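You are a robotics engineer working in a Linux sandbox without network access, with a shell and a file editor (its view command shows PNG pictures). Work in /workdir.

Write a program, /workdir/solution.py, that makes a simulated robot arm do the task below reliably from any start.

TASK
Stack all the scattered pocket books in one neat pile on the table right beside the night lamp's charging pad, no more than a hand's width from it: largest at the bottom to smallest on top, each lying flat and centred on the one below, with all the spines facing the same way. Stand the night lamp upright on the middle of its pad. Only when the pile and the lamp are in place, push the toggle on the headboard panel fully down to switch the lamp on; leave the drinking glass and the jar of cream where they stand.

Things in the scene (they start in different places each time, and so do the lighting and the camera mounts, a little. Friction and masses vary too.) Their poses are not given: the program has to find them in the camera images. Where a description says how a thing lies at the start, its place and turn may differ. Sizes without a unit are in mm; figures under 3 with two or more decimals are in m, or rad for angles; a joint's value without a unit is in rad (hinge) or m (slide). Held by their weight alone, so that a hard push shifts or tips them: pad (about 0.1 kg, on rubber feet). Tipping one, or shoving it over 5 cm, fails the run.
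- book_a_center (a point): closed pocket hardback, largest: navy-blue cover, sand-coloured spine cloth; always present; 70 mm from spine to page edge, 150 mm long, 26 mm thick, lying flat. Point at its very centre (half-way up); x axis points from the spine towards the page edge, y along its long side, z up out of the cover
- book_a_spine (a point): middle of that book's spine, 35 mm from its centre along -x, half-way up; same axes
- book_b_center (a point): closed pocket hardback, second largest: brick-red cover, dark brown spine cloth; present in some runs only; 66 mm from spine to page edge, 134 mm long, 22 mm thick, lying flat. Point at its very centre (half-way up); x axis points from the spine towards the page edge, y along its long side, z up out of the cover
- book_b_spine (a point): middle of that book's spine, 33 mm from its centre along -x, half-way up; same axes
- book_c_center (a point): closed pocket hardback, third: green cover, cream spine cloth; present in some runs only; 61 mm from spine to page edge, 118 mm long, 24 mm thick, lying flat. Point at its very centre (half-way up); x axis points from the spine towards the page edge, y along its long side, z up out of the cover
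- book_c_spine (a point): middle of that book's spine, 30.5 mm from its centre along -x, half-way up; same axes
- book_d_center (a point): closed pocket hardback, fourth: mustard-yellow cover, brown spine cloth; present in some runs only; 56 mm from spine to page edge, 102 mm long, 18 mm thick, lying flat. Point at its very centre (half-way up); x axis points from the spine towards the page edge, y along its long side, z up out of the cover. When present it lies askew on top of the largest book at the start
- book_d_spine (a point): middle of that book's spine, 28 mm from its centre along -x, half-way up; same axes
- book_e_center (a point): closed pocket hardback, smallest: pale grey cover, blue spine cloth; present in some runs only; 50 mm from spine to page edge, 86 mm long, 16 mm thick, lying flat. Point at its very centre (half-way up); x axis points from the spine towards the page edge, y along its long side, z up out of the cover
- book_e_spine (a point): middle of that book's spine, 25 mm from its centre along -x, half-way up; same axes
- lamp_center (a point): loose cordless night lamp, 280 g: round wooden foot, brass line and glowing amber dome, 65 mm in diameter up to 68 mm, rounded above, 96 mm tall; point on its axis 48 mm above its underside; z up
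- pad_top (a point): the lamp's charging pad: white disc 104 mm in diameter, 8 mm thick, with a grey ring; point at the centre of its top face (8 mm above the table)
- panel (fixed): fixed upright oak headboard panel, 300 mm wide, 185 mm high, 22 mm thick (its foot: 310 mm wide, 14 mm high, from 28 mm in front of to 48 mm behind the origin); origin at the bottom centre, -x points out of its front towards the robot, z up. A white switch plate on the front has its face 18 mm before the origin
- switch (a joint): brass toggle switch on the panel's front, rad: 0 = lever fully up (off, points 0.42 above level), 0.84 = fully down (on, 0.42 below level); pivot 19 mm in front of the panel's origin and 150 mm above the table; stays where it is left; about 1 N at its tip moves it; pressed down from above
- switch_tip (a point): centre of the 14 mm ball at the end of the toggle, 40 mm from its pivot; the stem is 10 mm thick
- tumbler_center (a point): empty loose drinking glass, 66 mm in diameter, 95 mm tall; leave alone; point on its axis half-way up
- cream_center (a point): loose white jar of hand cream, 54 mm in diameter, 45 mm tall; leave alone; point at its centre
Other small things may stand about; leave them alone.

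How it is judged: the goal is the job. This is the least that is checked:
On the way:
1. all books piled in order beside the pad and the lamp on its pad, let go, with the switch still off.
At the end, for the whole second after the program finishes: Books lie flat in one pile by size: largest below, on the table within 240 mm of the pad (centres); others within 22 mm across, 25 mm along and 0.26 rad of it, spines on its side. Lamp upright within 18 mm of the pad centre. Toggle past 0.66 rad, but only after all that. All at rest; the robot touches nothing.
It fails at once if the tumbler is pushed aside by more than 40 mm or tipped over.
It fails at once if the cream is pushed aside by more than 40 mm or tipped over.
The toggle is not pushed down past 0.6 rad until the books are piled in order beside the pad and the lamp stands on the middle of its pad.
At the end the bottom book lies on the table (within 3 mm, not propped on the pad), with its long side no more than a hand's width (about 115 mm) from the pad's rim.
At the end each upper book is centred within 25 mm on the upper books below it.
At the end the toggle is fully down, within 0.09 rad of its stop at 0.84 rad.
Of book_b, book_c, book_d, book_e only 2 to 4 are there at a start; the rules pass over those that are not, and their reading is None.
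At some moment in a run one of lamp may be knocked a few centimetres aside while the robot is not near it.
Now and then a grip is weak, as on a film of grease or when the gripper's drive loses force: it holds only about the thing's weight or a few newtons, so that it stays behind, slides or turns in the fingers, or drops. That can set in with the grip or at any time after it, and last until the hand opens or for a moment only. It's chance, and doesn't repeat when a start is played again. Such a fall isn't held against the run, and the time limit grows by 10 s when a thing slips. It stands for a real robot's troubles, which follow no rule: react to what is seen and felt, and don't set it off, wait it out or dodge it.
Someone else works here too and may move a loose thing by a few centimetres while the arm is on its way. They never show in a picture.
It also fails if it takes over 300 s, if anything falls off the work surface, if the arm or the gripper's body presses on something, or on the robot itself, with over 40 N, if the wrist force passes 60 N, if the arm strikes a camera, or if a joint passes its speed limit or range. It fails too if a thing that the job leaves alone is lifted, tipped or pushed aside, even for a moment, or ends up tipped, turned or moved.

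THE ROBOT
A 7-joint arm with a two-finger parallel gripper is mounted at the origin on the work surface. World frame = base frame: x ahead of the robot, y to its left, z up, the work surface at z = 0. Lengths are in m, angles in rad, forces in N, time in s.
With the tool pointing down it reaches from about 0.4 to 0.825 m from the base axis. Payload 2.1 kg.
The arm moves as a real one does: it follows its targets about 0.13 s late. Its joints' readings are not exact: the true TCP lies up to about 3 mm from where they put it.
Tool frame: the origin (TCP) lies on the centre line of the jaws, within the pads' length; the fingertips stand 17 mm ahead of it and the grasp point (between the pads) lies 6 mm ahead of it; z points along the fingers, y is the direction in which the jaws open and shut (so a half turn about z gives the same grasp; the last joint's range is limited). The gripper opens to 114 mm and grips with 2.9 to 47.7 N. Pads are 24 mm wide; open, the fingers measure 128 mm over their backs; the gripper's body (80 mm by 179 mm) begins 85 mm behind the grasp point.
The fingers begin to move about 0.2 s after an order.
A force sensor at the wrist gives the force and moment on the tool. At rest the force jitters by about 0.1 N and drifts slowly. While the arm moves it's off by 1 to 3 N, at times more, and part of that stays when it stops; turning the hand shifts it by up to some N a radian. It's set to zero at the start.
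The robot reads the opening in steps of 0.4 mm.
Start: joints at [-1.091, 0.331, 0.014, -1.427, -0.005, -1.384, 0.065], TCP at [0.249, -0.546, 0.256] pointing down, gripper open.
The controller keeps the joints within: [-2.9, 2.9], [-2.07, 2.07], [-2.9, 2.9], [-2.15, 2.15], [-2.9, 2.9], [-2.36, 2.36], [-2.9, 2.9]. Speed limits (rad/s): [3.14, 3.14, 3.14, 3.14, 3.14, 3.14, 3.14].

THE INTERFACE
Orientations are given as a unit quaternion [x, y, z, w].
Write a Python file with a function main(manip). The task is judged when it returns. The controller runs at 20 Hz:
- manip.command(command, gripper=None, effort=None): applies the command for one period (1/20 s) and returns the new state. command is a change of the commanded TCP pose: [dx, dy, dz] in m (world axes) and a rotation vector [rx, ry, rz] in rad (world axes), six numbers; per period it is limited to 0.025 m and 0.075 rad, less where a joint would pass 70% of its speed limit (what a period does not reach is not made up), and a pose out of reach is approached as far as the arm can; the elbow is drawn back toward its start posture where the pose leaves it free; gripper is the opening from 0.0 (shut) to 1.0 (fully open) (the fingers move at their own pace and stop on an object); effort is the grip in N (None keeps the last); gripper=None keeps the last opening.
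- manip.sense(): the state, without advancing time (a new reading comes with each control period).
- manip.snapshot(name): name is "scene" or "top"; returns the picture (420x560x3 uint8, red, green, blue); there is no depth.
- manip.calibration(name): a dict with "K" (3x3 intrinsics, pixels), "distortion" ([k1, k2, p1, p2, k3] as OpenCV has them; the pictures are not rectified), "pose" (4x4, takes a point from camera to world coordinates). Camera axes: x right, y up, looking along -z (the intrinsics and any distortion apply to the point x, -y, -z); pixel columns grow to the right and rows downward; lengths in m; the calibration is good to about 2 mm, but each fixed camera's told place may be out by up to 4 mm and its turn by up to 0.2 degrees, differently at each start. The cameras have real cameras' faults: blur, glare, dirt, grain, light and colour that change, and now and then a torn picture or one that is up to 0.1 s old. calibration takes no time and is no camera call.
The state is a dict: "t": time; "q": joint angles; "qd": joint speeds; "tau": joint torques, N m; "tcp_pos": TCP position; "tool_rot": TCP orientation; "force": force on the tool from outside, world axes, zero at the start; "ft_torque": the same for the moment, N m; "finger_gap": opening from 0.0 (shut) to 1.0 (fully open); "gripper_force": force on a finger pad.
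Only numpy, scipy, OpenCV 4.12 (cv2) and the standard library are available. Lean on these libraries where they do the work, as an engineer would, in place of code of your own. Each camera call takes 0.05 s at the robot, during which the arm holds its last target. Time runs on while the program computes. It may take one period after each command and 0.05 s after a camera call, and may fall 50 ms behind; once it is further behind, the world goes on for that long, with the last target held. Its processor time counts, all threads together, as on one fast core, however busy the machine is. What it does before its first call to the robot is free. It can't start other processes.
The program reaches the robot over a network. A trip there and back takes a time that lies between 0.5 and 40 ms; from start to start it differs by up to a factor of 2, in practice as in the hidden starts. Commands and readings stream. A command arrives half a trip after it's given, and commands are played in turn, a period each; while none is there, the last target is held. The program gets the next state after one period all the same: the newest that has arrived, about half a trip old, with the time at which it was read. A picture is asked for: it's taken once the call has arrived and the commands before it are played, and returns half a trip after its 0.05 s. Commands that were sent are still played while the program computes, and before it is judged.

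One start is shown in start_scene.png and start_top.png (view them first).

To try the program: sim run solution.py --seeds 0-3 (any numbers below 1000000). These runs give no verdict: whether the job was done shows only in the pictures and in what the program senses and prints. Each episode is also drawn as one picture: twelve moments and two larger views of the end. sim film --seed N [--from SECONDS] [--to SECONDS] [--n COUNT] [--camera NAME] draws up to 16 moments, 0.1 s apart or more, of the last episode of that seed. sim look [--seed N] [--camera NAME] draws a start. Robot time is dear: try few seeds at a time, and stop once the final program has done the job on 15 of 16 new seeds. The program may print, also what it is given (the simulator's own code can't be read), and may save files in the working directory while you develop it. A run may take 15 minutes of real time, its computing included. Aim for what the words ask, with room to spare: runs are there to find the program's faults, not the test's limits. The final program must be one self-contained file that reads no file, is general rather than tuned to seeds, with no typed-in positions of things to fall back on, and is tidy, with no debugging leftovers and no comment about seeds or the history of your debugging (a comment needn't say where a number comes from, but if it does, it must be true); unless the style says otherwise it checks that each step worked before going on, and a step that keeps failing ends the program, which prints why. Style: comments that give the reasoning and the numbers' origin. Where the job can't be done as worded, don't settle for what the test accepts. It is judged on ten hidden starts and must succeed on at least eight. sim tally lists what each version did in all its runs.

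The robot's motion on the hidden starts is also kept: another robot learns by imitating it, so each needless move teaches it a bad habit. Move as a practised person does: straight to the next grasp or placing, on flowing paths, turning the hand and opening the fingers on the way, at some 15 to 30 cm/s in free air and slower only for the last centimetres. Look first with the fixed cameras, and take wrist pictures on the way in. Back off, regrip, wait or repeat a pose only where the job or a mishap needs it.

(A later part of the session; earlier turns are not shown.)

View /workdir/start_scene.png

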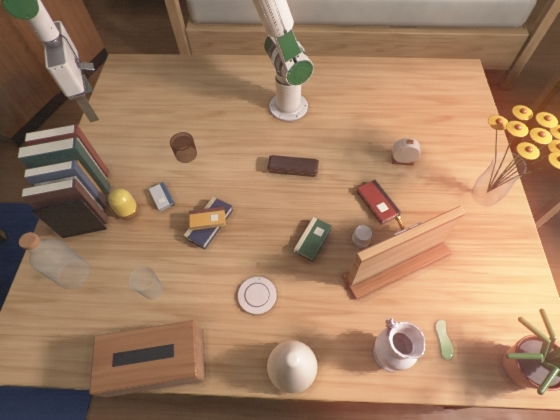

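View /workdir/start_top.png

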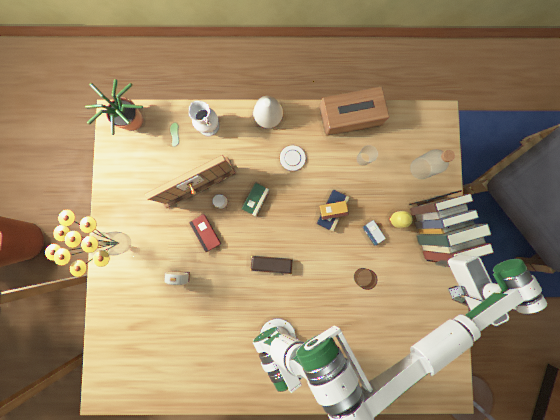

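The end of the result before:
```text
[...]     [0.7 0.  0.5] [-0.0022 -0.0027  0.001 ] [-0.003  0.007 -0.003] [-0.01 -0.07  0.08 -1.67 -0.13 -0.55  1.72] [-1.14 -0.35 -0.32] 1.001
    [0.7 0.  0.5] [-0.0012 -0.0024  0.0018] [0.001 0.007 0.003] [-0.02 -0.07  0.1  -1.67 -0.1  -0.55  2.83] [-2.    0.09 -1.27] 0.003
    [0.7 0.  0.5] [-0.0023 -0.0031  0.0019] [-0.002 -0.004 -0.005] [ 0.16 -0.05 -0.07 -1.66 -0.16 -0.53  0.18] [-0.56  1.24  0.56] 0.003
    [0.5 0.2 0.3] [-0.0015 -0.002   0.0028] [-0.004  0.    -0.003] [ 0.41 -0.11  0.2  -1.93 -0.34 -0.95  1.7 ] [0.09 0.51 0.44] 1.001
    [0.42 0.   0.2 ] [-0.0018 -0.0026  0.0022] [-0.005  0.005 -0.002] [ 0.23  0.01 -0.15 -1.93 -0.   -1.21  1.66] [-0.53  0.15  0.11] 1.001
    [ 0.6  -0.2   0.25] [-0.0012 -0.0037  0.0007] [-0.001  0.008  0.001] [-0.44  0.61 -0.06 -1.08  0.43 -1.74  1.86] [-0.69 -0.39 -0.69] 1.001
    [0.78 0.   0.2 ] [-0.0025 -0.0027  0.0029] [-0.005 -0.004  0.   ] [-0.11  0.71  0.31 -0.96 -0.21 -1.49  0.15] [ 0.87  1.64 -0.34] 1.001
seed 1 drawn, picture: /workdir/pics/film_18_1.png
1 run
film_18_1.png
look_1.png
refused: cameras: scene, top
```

```bash
cd /workdir; python3 -c "
import cv2,pickle,numpy as np
log,pics,cal=pickle.load(open('data/probe.pkl','rb'))
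from scipy.spatial.transform import Rotation as R
def proj(c,P):
    T=np.linalg.inv(c['pose']);p=(P@T[:3,:3].T+T[:3,3])*[1,-1,-1]
    return cv2.projectPoints(p.reshape(-1,3),np.zeros(3),np.zeros(3),c['K'],c['distortion'])[0][:,0]
rows=[]
for k in(0,2,3,4,5,6):
    s=pics[k][0];Q=R.from_quat(s['tool_rot']);r=[]
    for n,im in zip(('scene','top'),pics[k][1:]):
        c=proj(cal[n],s['tcp_pos']+Q.apply([[0,0,-.09]]))[0].astype(int)
        im=cv2.copyMakeBorder(im,100,100,100,100,0)[c[1]:c[1]+200,c[0]:c[0]+200]
        im=cv2.resize(im,None,fx=2.5,fy=2.5,interpolation=cv2.INTER_CUBIC)
        for p in [[x,y,-.079] for x in(-.04,.04) for y in(-.0895,.0895)]+[[0,0,.017]]:
            u=(proj(cal[n],s['tcp_pos']+Q.apply([p]))[0]-c+100.5)*2.5-.5
            cv2.circle(im,tuple(u.astype(int).tolist()),2,(255,0,0),-1)
        r.append(im)
    rows.append(np.hstack(r))
cv2.imwrite('/tmp/a.png',np.hstack([np.vstack(rows[:3]),np.vstack(rows[3:])])[...,::-1])
for i in range(len(log)):
    if log[i][2]==0. and i<125: print(i,round(log[i][3]['t'],3),round(log[i][3]['finger_gap'],3),log[i][3]['gripper_force'])
"
```

View /tmp/a.png

View /workdir/pics/film_18_1.png

```text
88 4.592 1.001 0.0
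89 4.642 1.001 0.0
90 4.692 1.001 0.0
91 4.742 1.001 0.0
92 4.792 0.991 0.0
93 4.842 0.951 0.0
94 4.892 0.898 0.0
95 4.942 0.841 0.0
96 4.992 0.784 0.0
97 5.042 0.724 0.0
98 5.092 0.664 0.0
99 5.142 0.604 0.0
100 5.192 0.547 0.0
101 5.242 0.487 0.0
102 5.292 0.427 0.0
103 5.342 0.367 0.0
104 5.392 0.307 0.0
105 5.442 0.25 0.0
106 5.492 0.19 0.0
107 5.542 0.13 0.0
108 5.592 0.07 0.0
109 5.642 0.027 0.0
110 5.692 0.01 0.0
111 5.742 0.003 0.0
112 5.792 0.003 0.0
113 5.842 0.003 0.0
114 5.892 0.003 0.0
```

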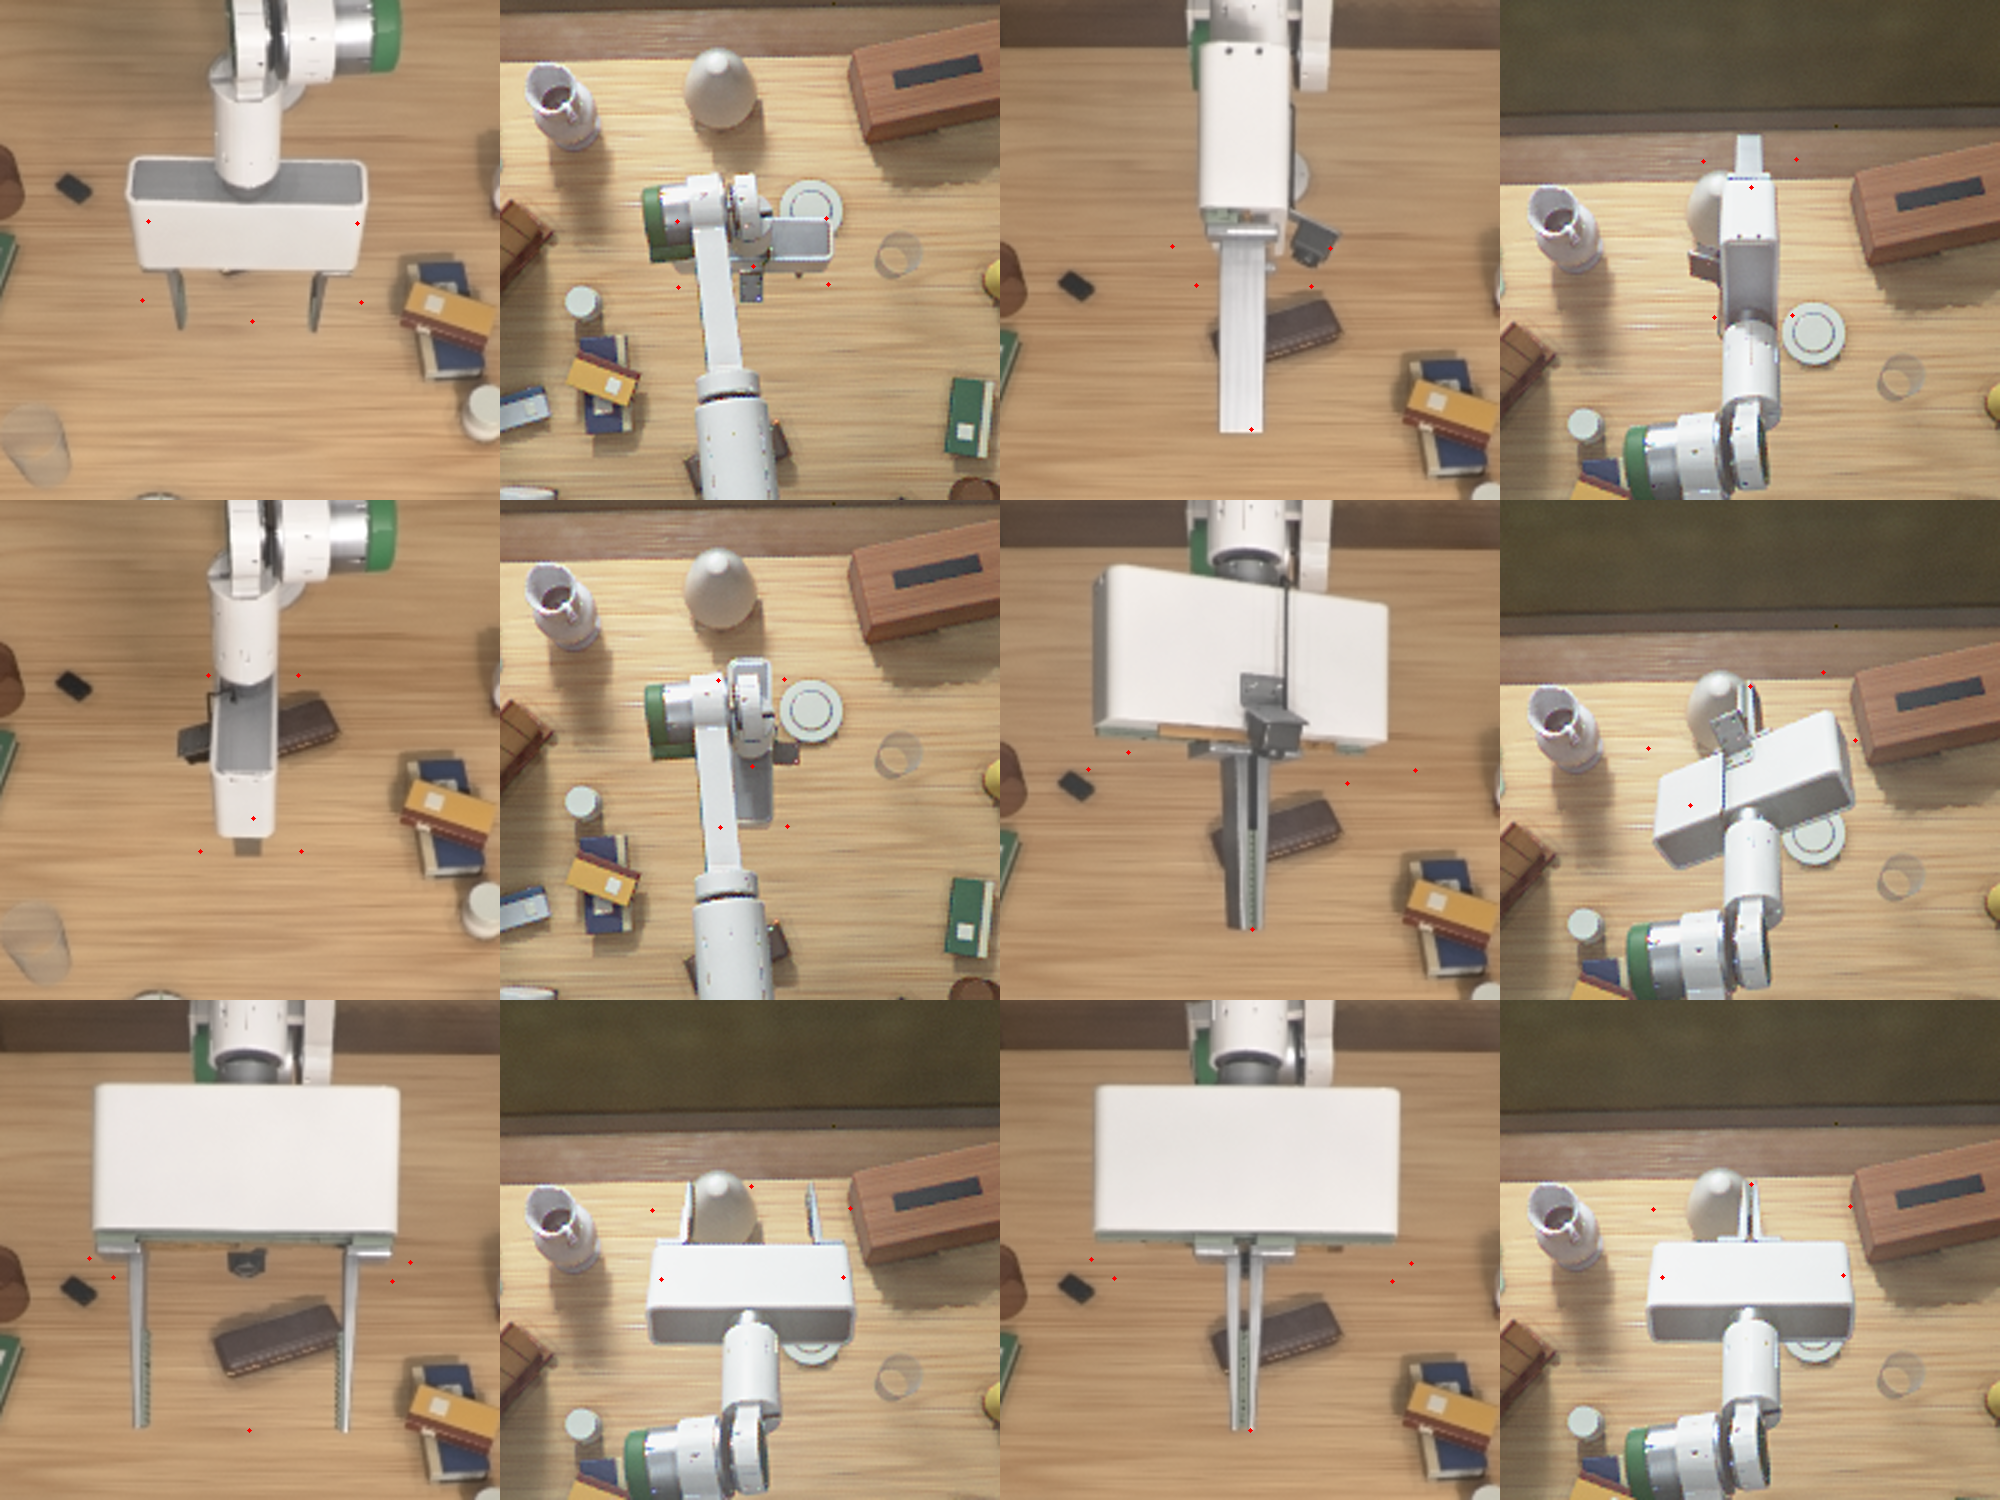

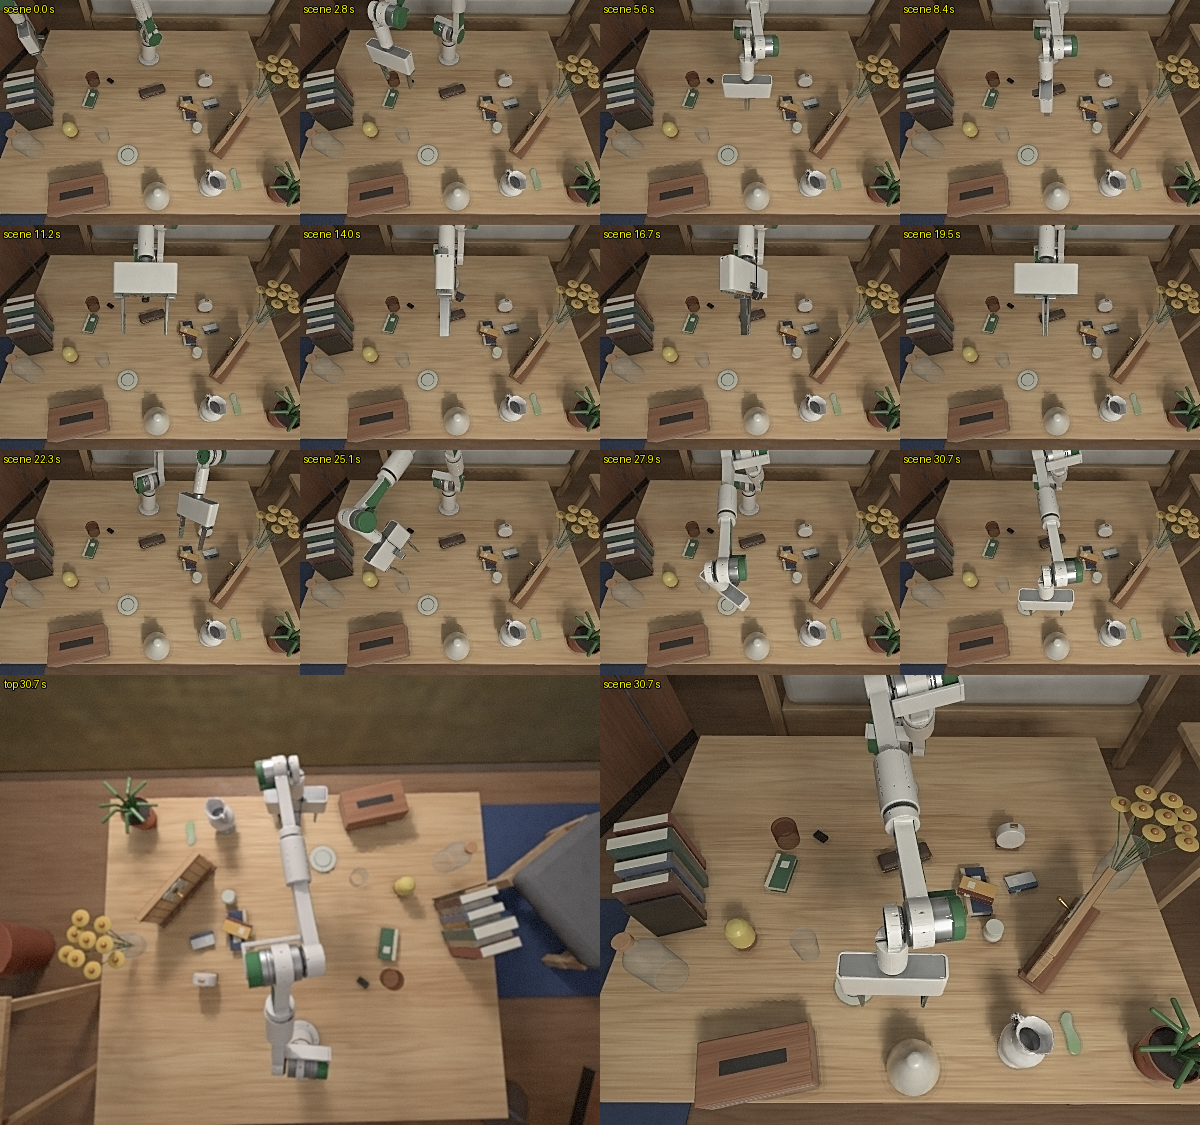

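```bash
cd /workdir; cat > dev/kin.py <<'E'
import cv2,pickle,numpy as np,itertools
from scipy.optimize import least_squares
from scipy.spatial.transform import Rotation as R
log,pics,cal=pickle.load(open('data/probe.pkl','rb'))
q=np.array([l[3]['q'] for l in log])[::3];P=np.array([l[3]['tcp_pos'] for l in log])[::3];Q=R.from_quat([l[3]['tool_rot'] for l in log][::3])
best=[]
for sg in itertools.product((1,-1),repeat=7):
    r=R.identity(len(q))
    for i,a in enumerate('zyzyzyz'): r=r*R.from_euler(a,sg[i]*q[:,i:i+1])
    d=r.inv()*Q; m=d.mean(); best.append(((d*m.inv()).magnitude().mean(),sg,m.as_rotvec()))
best.sort(key=lambda b:b[0]);print(best[:3])
sg=best[0][1];Rs=[];r=R.identity(len(q))
for i,a in enumerate('zyzyzyz'): r=r*R.from_euler(a,sg[i]*q[:,i:i+1]);Rs.append(r.as_matrix())
A=np.concatenate([Rs[0][:,:,[0,1,2]],Rs[2][:,:,[0,1,2]],Rs[4][:,:,[0,1,2]],Rs[6][:,:,[0,1,2]],Rs[1][:,:,[0,1]],Rs[3][:,:,[0,1]],Rs[5][:,:,[0,1]]],2).reshape(len(q)*3,-1)
x=np.linalg.lstsq(A,P.ravel(),rcond=1e-5)[0];print(x.round(4),np.abs(A@x-P.ravel()).max())
A=np.stack([Rs[i][:,:,2] for i in(0,2,4,6)],2).reshape(len(q)*3,-1)
x=np.linalg.lstsq(A,P.ravel(),rcond=1e-5)[0];print(x.round(4),np.abs(A@x-P.ravel()).max())
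E
python3 dev/kin.py; python3 -c "
import cv2,pickle,numpy as np,itertools
log,pics,cal=pickle.load(open('data/probe.pkl','rb'))
from scipy.spatial.transform import Rotation as R
def proj(c,P):
    T=np.linalg.inv(c['pose']);p=(P@T[:3,:3].T+T[:3,3])*[1,-1,-1]
    return cv2.projectPoints(p.reshape(-1,3),np.zeros(3),np.zeros(3),c['K'],c['distortion'])[0][:,0]
rows=[]
B=[[(-.022,.022),(-.0895,.0895),(-.168,-.079)],[(-.058,-.022),(-.014,.014),(-.125,-.079)],[(-.012,.012),(.057,.066),(-.079,.017)],[(-.028,.028),(-.028,.028),(-.28,-.168)]]
for k in(0,2,3,4,5,7):
    s=pics[k][0];Q=R.from_quat(s['tool_rot']);r=[]
    for n,im in zip(('scene','top'),pics[k][1:]):
        c=proj(cal[n],s['tcp_pos']+Q.apply([[0,0,-.09]]))[0].astype(int)
        im=cv2.copyMakeBorder(im,100,100,100,100,0)[c[1]:c[1]+200,c[0]:c[0]+200]
        im=cv2.resize(im,None,fx=2.5,fy=2.5,interpolation=cv2.INTER_CUBIC)
        for b in B:
            u=((proj(cal[n],s['tcp_pos']+Q.apply(list(itertools.product(*b))))-c+100.5)*2.5-.5).astype(int)
            for i in range(8):
              for j in(1,2,4): cv2.line(im,u[i].tolist(),u[i^j].tolist(),(255,0,0))
        r.append(im)
    rows.append(np.hstack(r))
cv2.imwrite('/tmp/a.png',np.hstack([np.vstack(rows[:3]),np.vstack(rows[3:])])[...,::-1])
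for i in range(45,90,2): print(i,round(log[i][3]['t'],3),log[i][0].round(3),log[i][3]['tcp_pos'].round(3),log[i][3]['force'].round(2))
"
```

View /tmp/a.png

```text
[(np.float64(2.2472597915195253e-16), (1, 1, 1, -1, 1, -1, 1), array([7.68598739e-18, 0.00000000e+00, 3.14159265e+00])), (np.float64(0.22185424592390166), (1, 1, -1, -1, 1, -1, 1), array([0.03103333, 0.06308187, 2.98303072])), (np.float64(0.2670727090667203), (1, -1, 1, 1, -1, -1, -1), array([ 3.0942433 ,  0.01295131, -0.18071199]))]
[ 0.      0.0332  0.2136  0.     -0.0337  0.475  -0.     -0.018   0.4515
 -0.      0.      0.3232 -0.      0.0332  0.     -0.0337 -0.     -0.018 ] 1.2212453270876722e-15
[0.1884 0.5132 0.4479 0.3379] 0.040881304855879236
45 2.292 [ 0.402 -0.296  0.309] [ 0.387 -0.325  0.317] [2.07 1.12 1.26]
47 2.392 [ 0.412 -0.276  0.305] [ 0.397 -0.306  0.313] [1.21 1.25 1.38]
49 2.492 [ 0.423 -0.255  0.301] [ 0.406 -0.287  0.309] [ 1.2   1.51 -0.08]
51 2.592 [ 0.433 -0.233  0.297] [ 0.417 -0.266  0.305] [0.66 2.2  0.13]
53 2.692 [ 0.444 -0.211  0.292] [ 0.428 -0.244  0.301] [ 0.47 -0.26  1.18]
55 2.792 [ 0.456 -0.189  0.288] [ 0.439 -0.222  0.296] [0.06 0.72 2.3 ]
57 2.892 [ 0.467 -0.167  0.283] [ 0.45  -0.2    0.292] [-0.14  1.88  0.24]
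59 2.992 [ 0.477 -0.145  0.279] [ 0.46  -0.178  0.289] [-1.03  0.58 -0.26]
61 3.092 [ 0.488 -0.124  0.275] [ 0.471 -0.155  0.285] [ 0.09  0.94 -2.18]
63 3.192 [ 0.498 -0.104  0.271] [ 0.482 -0.133  0.281] [ 1.67  0.71 -1.7 ]
65 3.292 [ 0.508 -0.085  0.267] [ 0.492 -0.111  0.276] [ 1.38  2.46 -1.33]
67 3.392 [ 0.517 -0.067  0.263] [ 0.501 -0.09   0.271] [ 1.04  0.08 -0.42]
69 3.492 [ 0.525 -0.05   0.26 ] [ 0.51  -0.071  0.267] [ 0.21  0.36 -1.4 ]
71 3.592 [ 0.532 -0.036  0.257] [ 0.518 -0.055  0.263] [ 0.18  1.44 -2.05]
73 3.692 [ 0.538 -0.024  0.255] [ 0.526 -0.041  0.261] [-0.52  0.85 -1.2 ]
75 3.792 [ 0.543 -0.014  0.253] [ 0.533 -0.029  0.258] [1.66 1.6  0.12]
77 3.892 [ 0.547 -0.006  0.251] [ 0.539 -0.019  0.256] [-0.18  1.02 -0.25]
79 3.992 [ 0.549 -0.002  0.25 ] [ 0.543 -0.01   0.254] [-0.62  1.78 -0.29]
81 4.092 [0.55 0.   0.25] [ 0.546 -0.005  0.253] [ 0.73  1.63 -0.53]
83 4.192 [0.55 0.   0.25] [ 0.548 -0.003  0.252] [ 0.35  1.26 -0.06]
85 4.292 [0.55 0.   0.25] [ 0.548 -0.003  0.252] [0.49 1.46 0.01]
87 4.392 [0.55 0.   0.25] [ 0.548 -0.003  0.252] [0.19 1.4  0.17]
89 4.642 [0.55 0.   0.25] [ 0.548 -0.005  0.252] [0.59 1.22 0.06]
```

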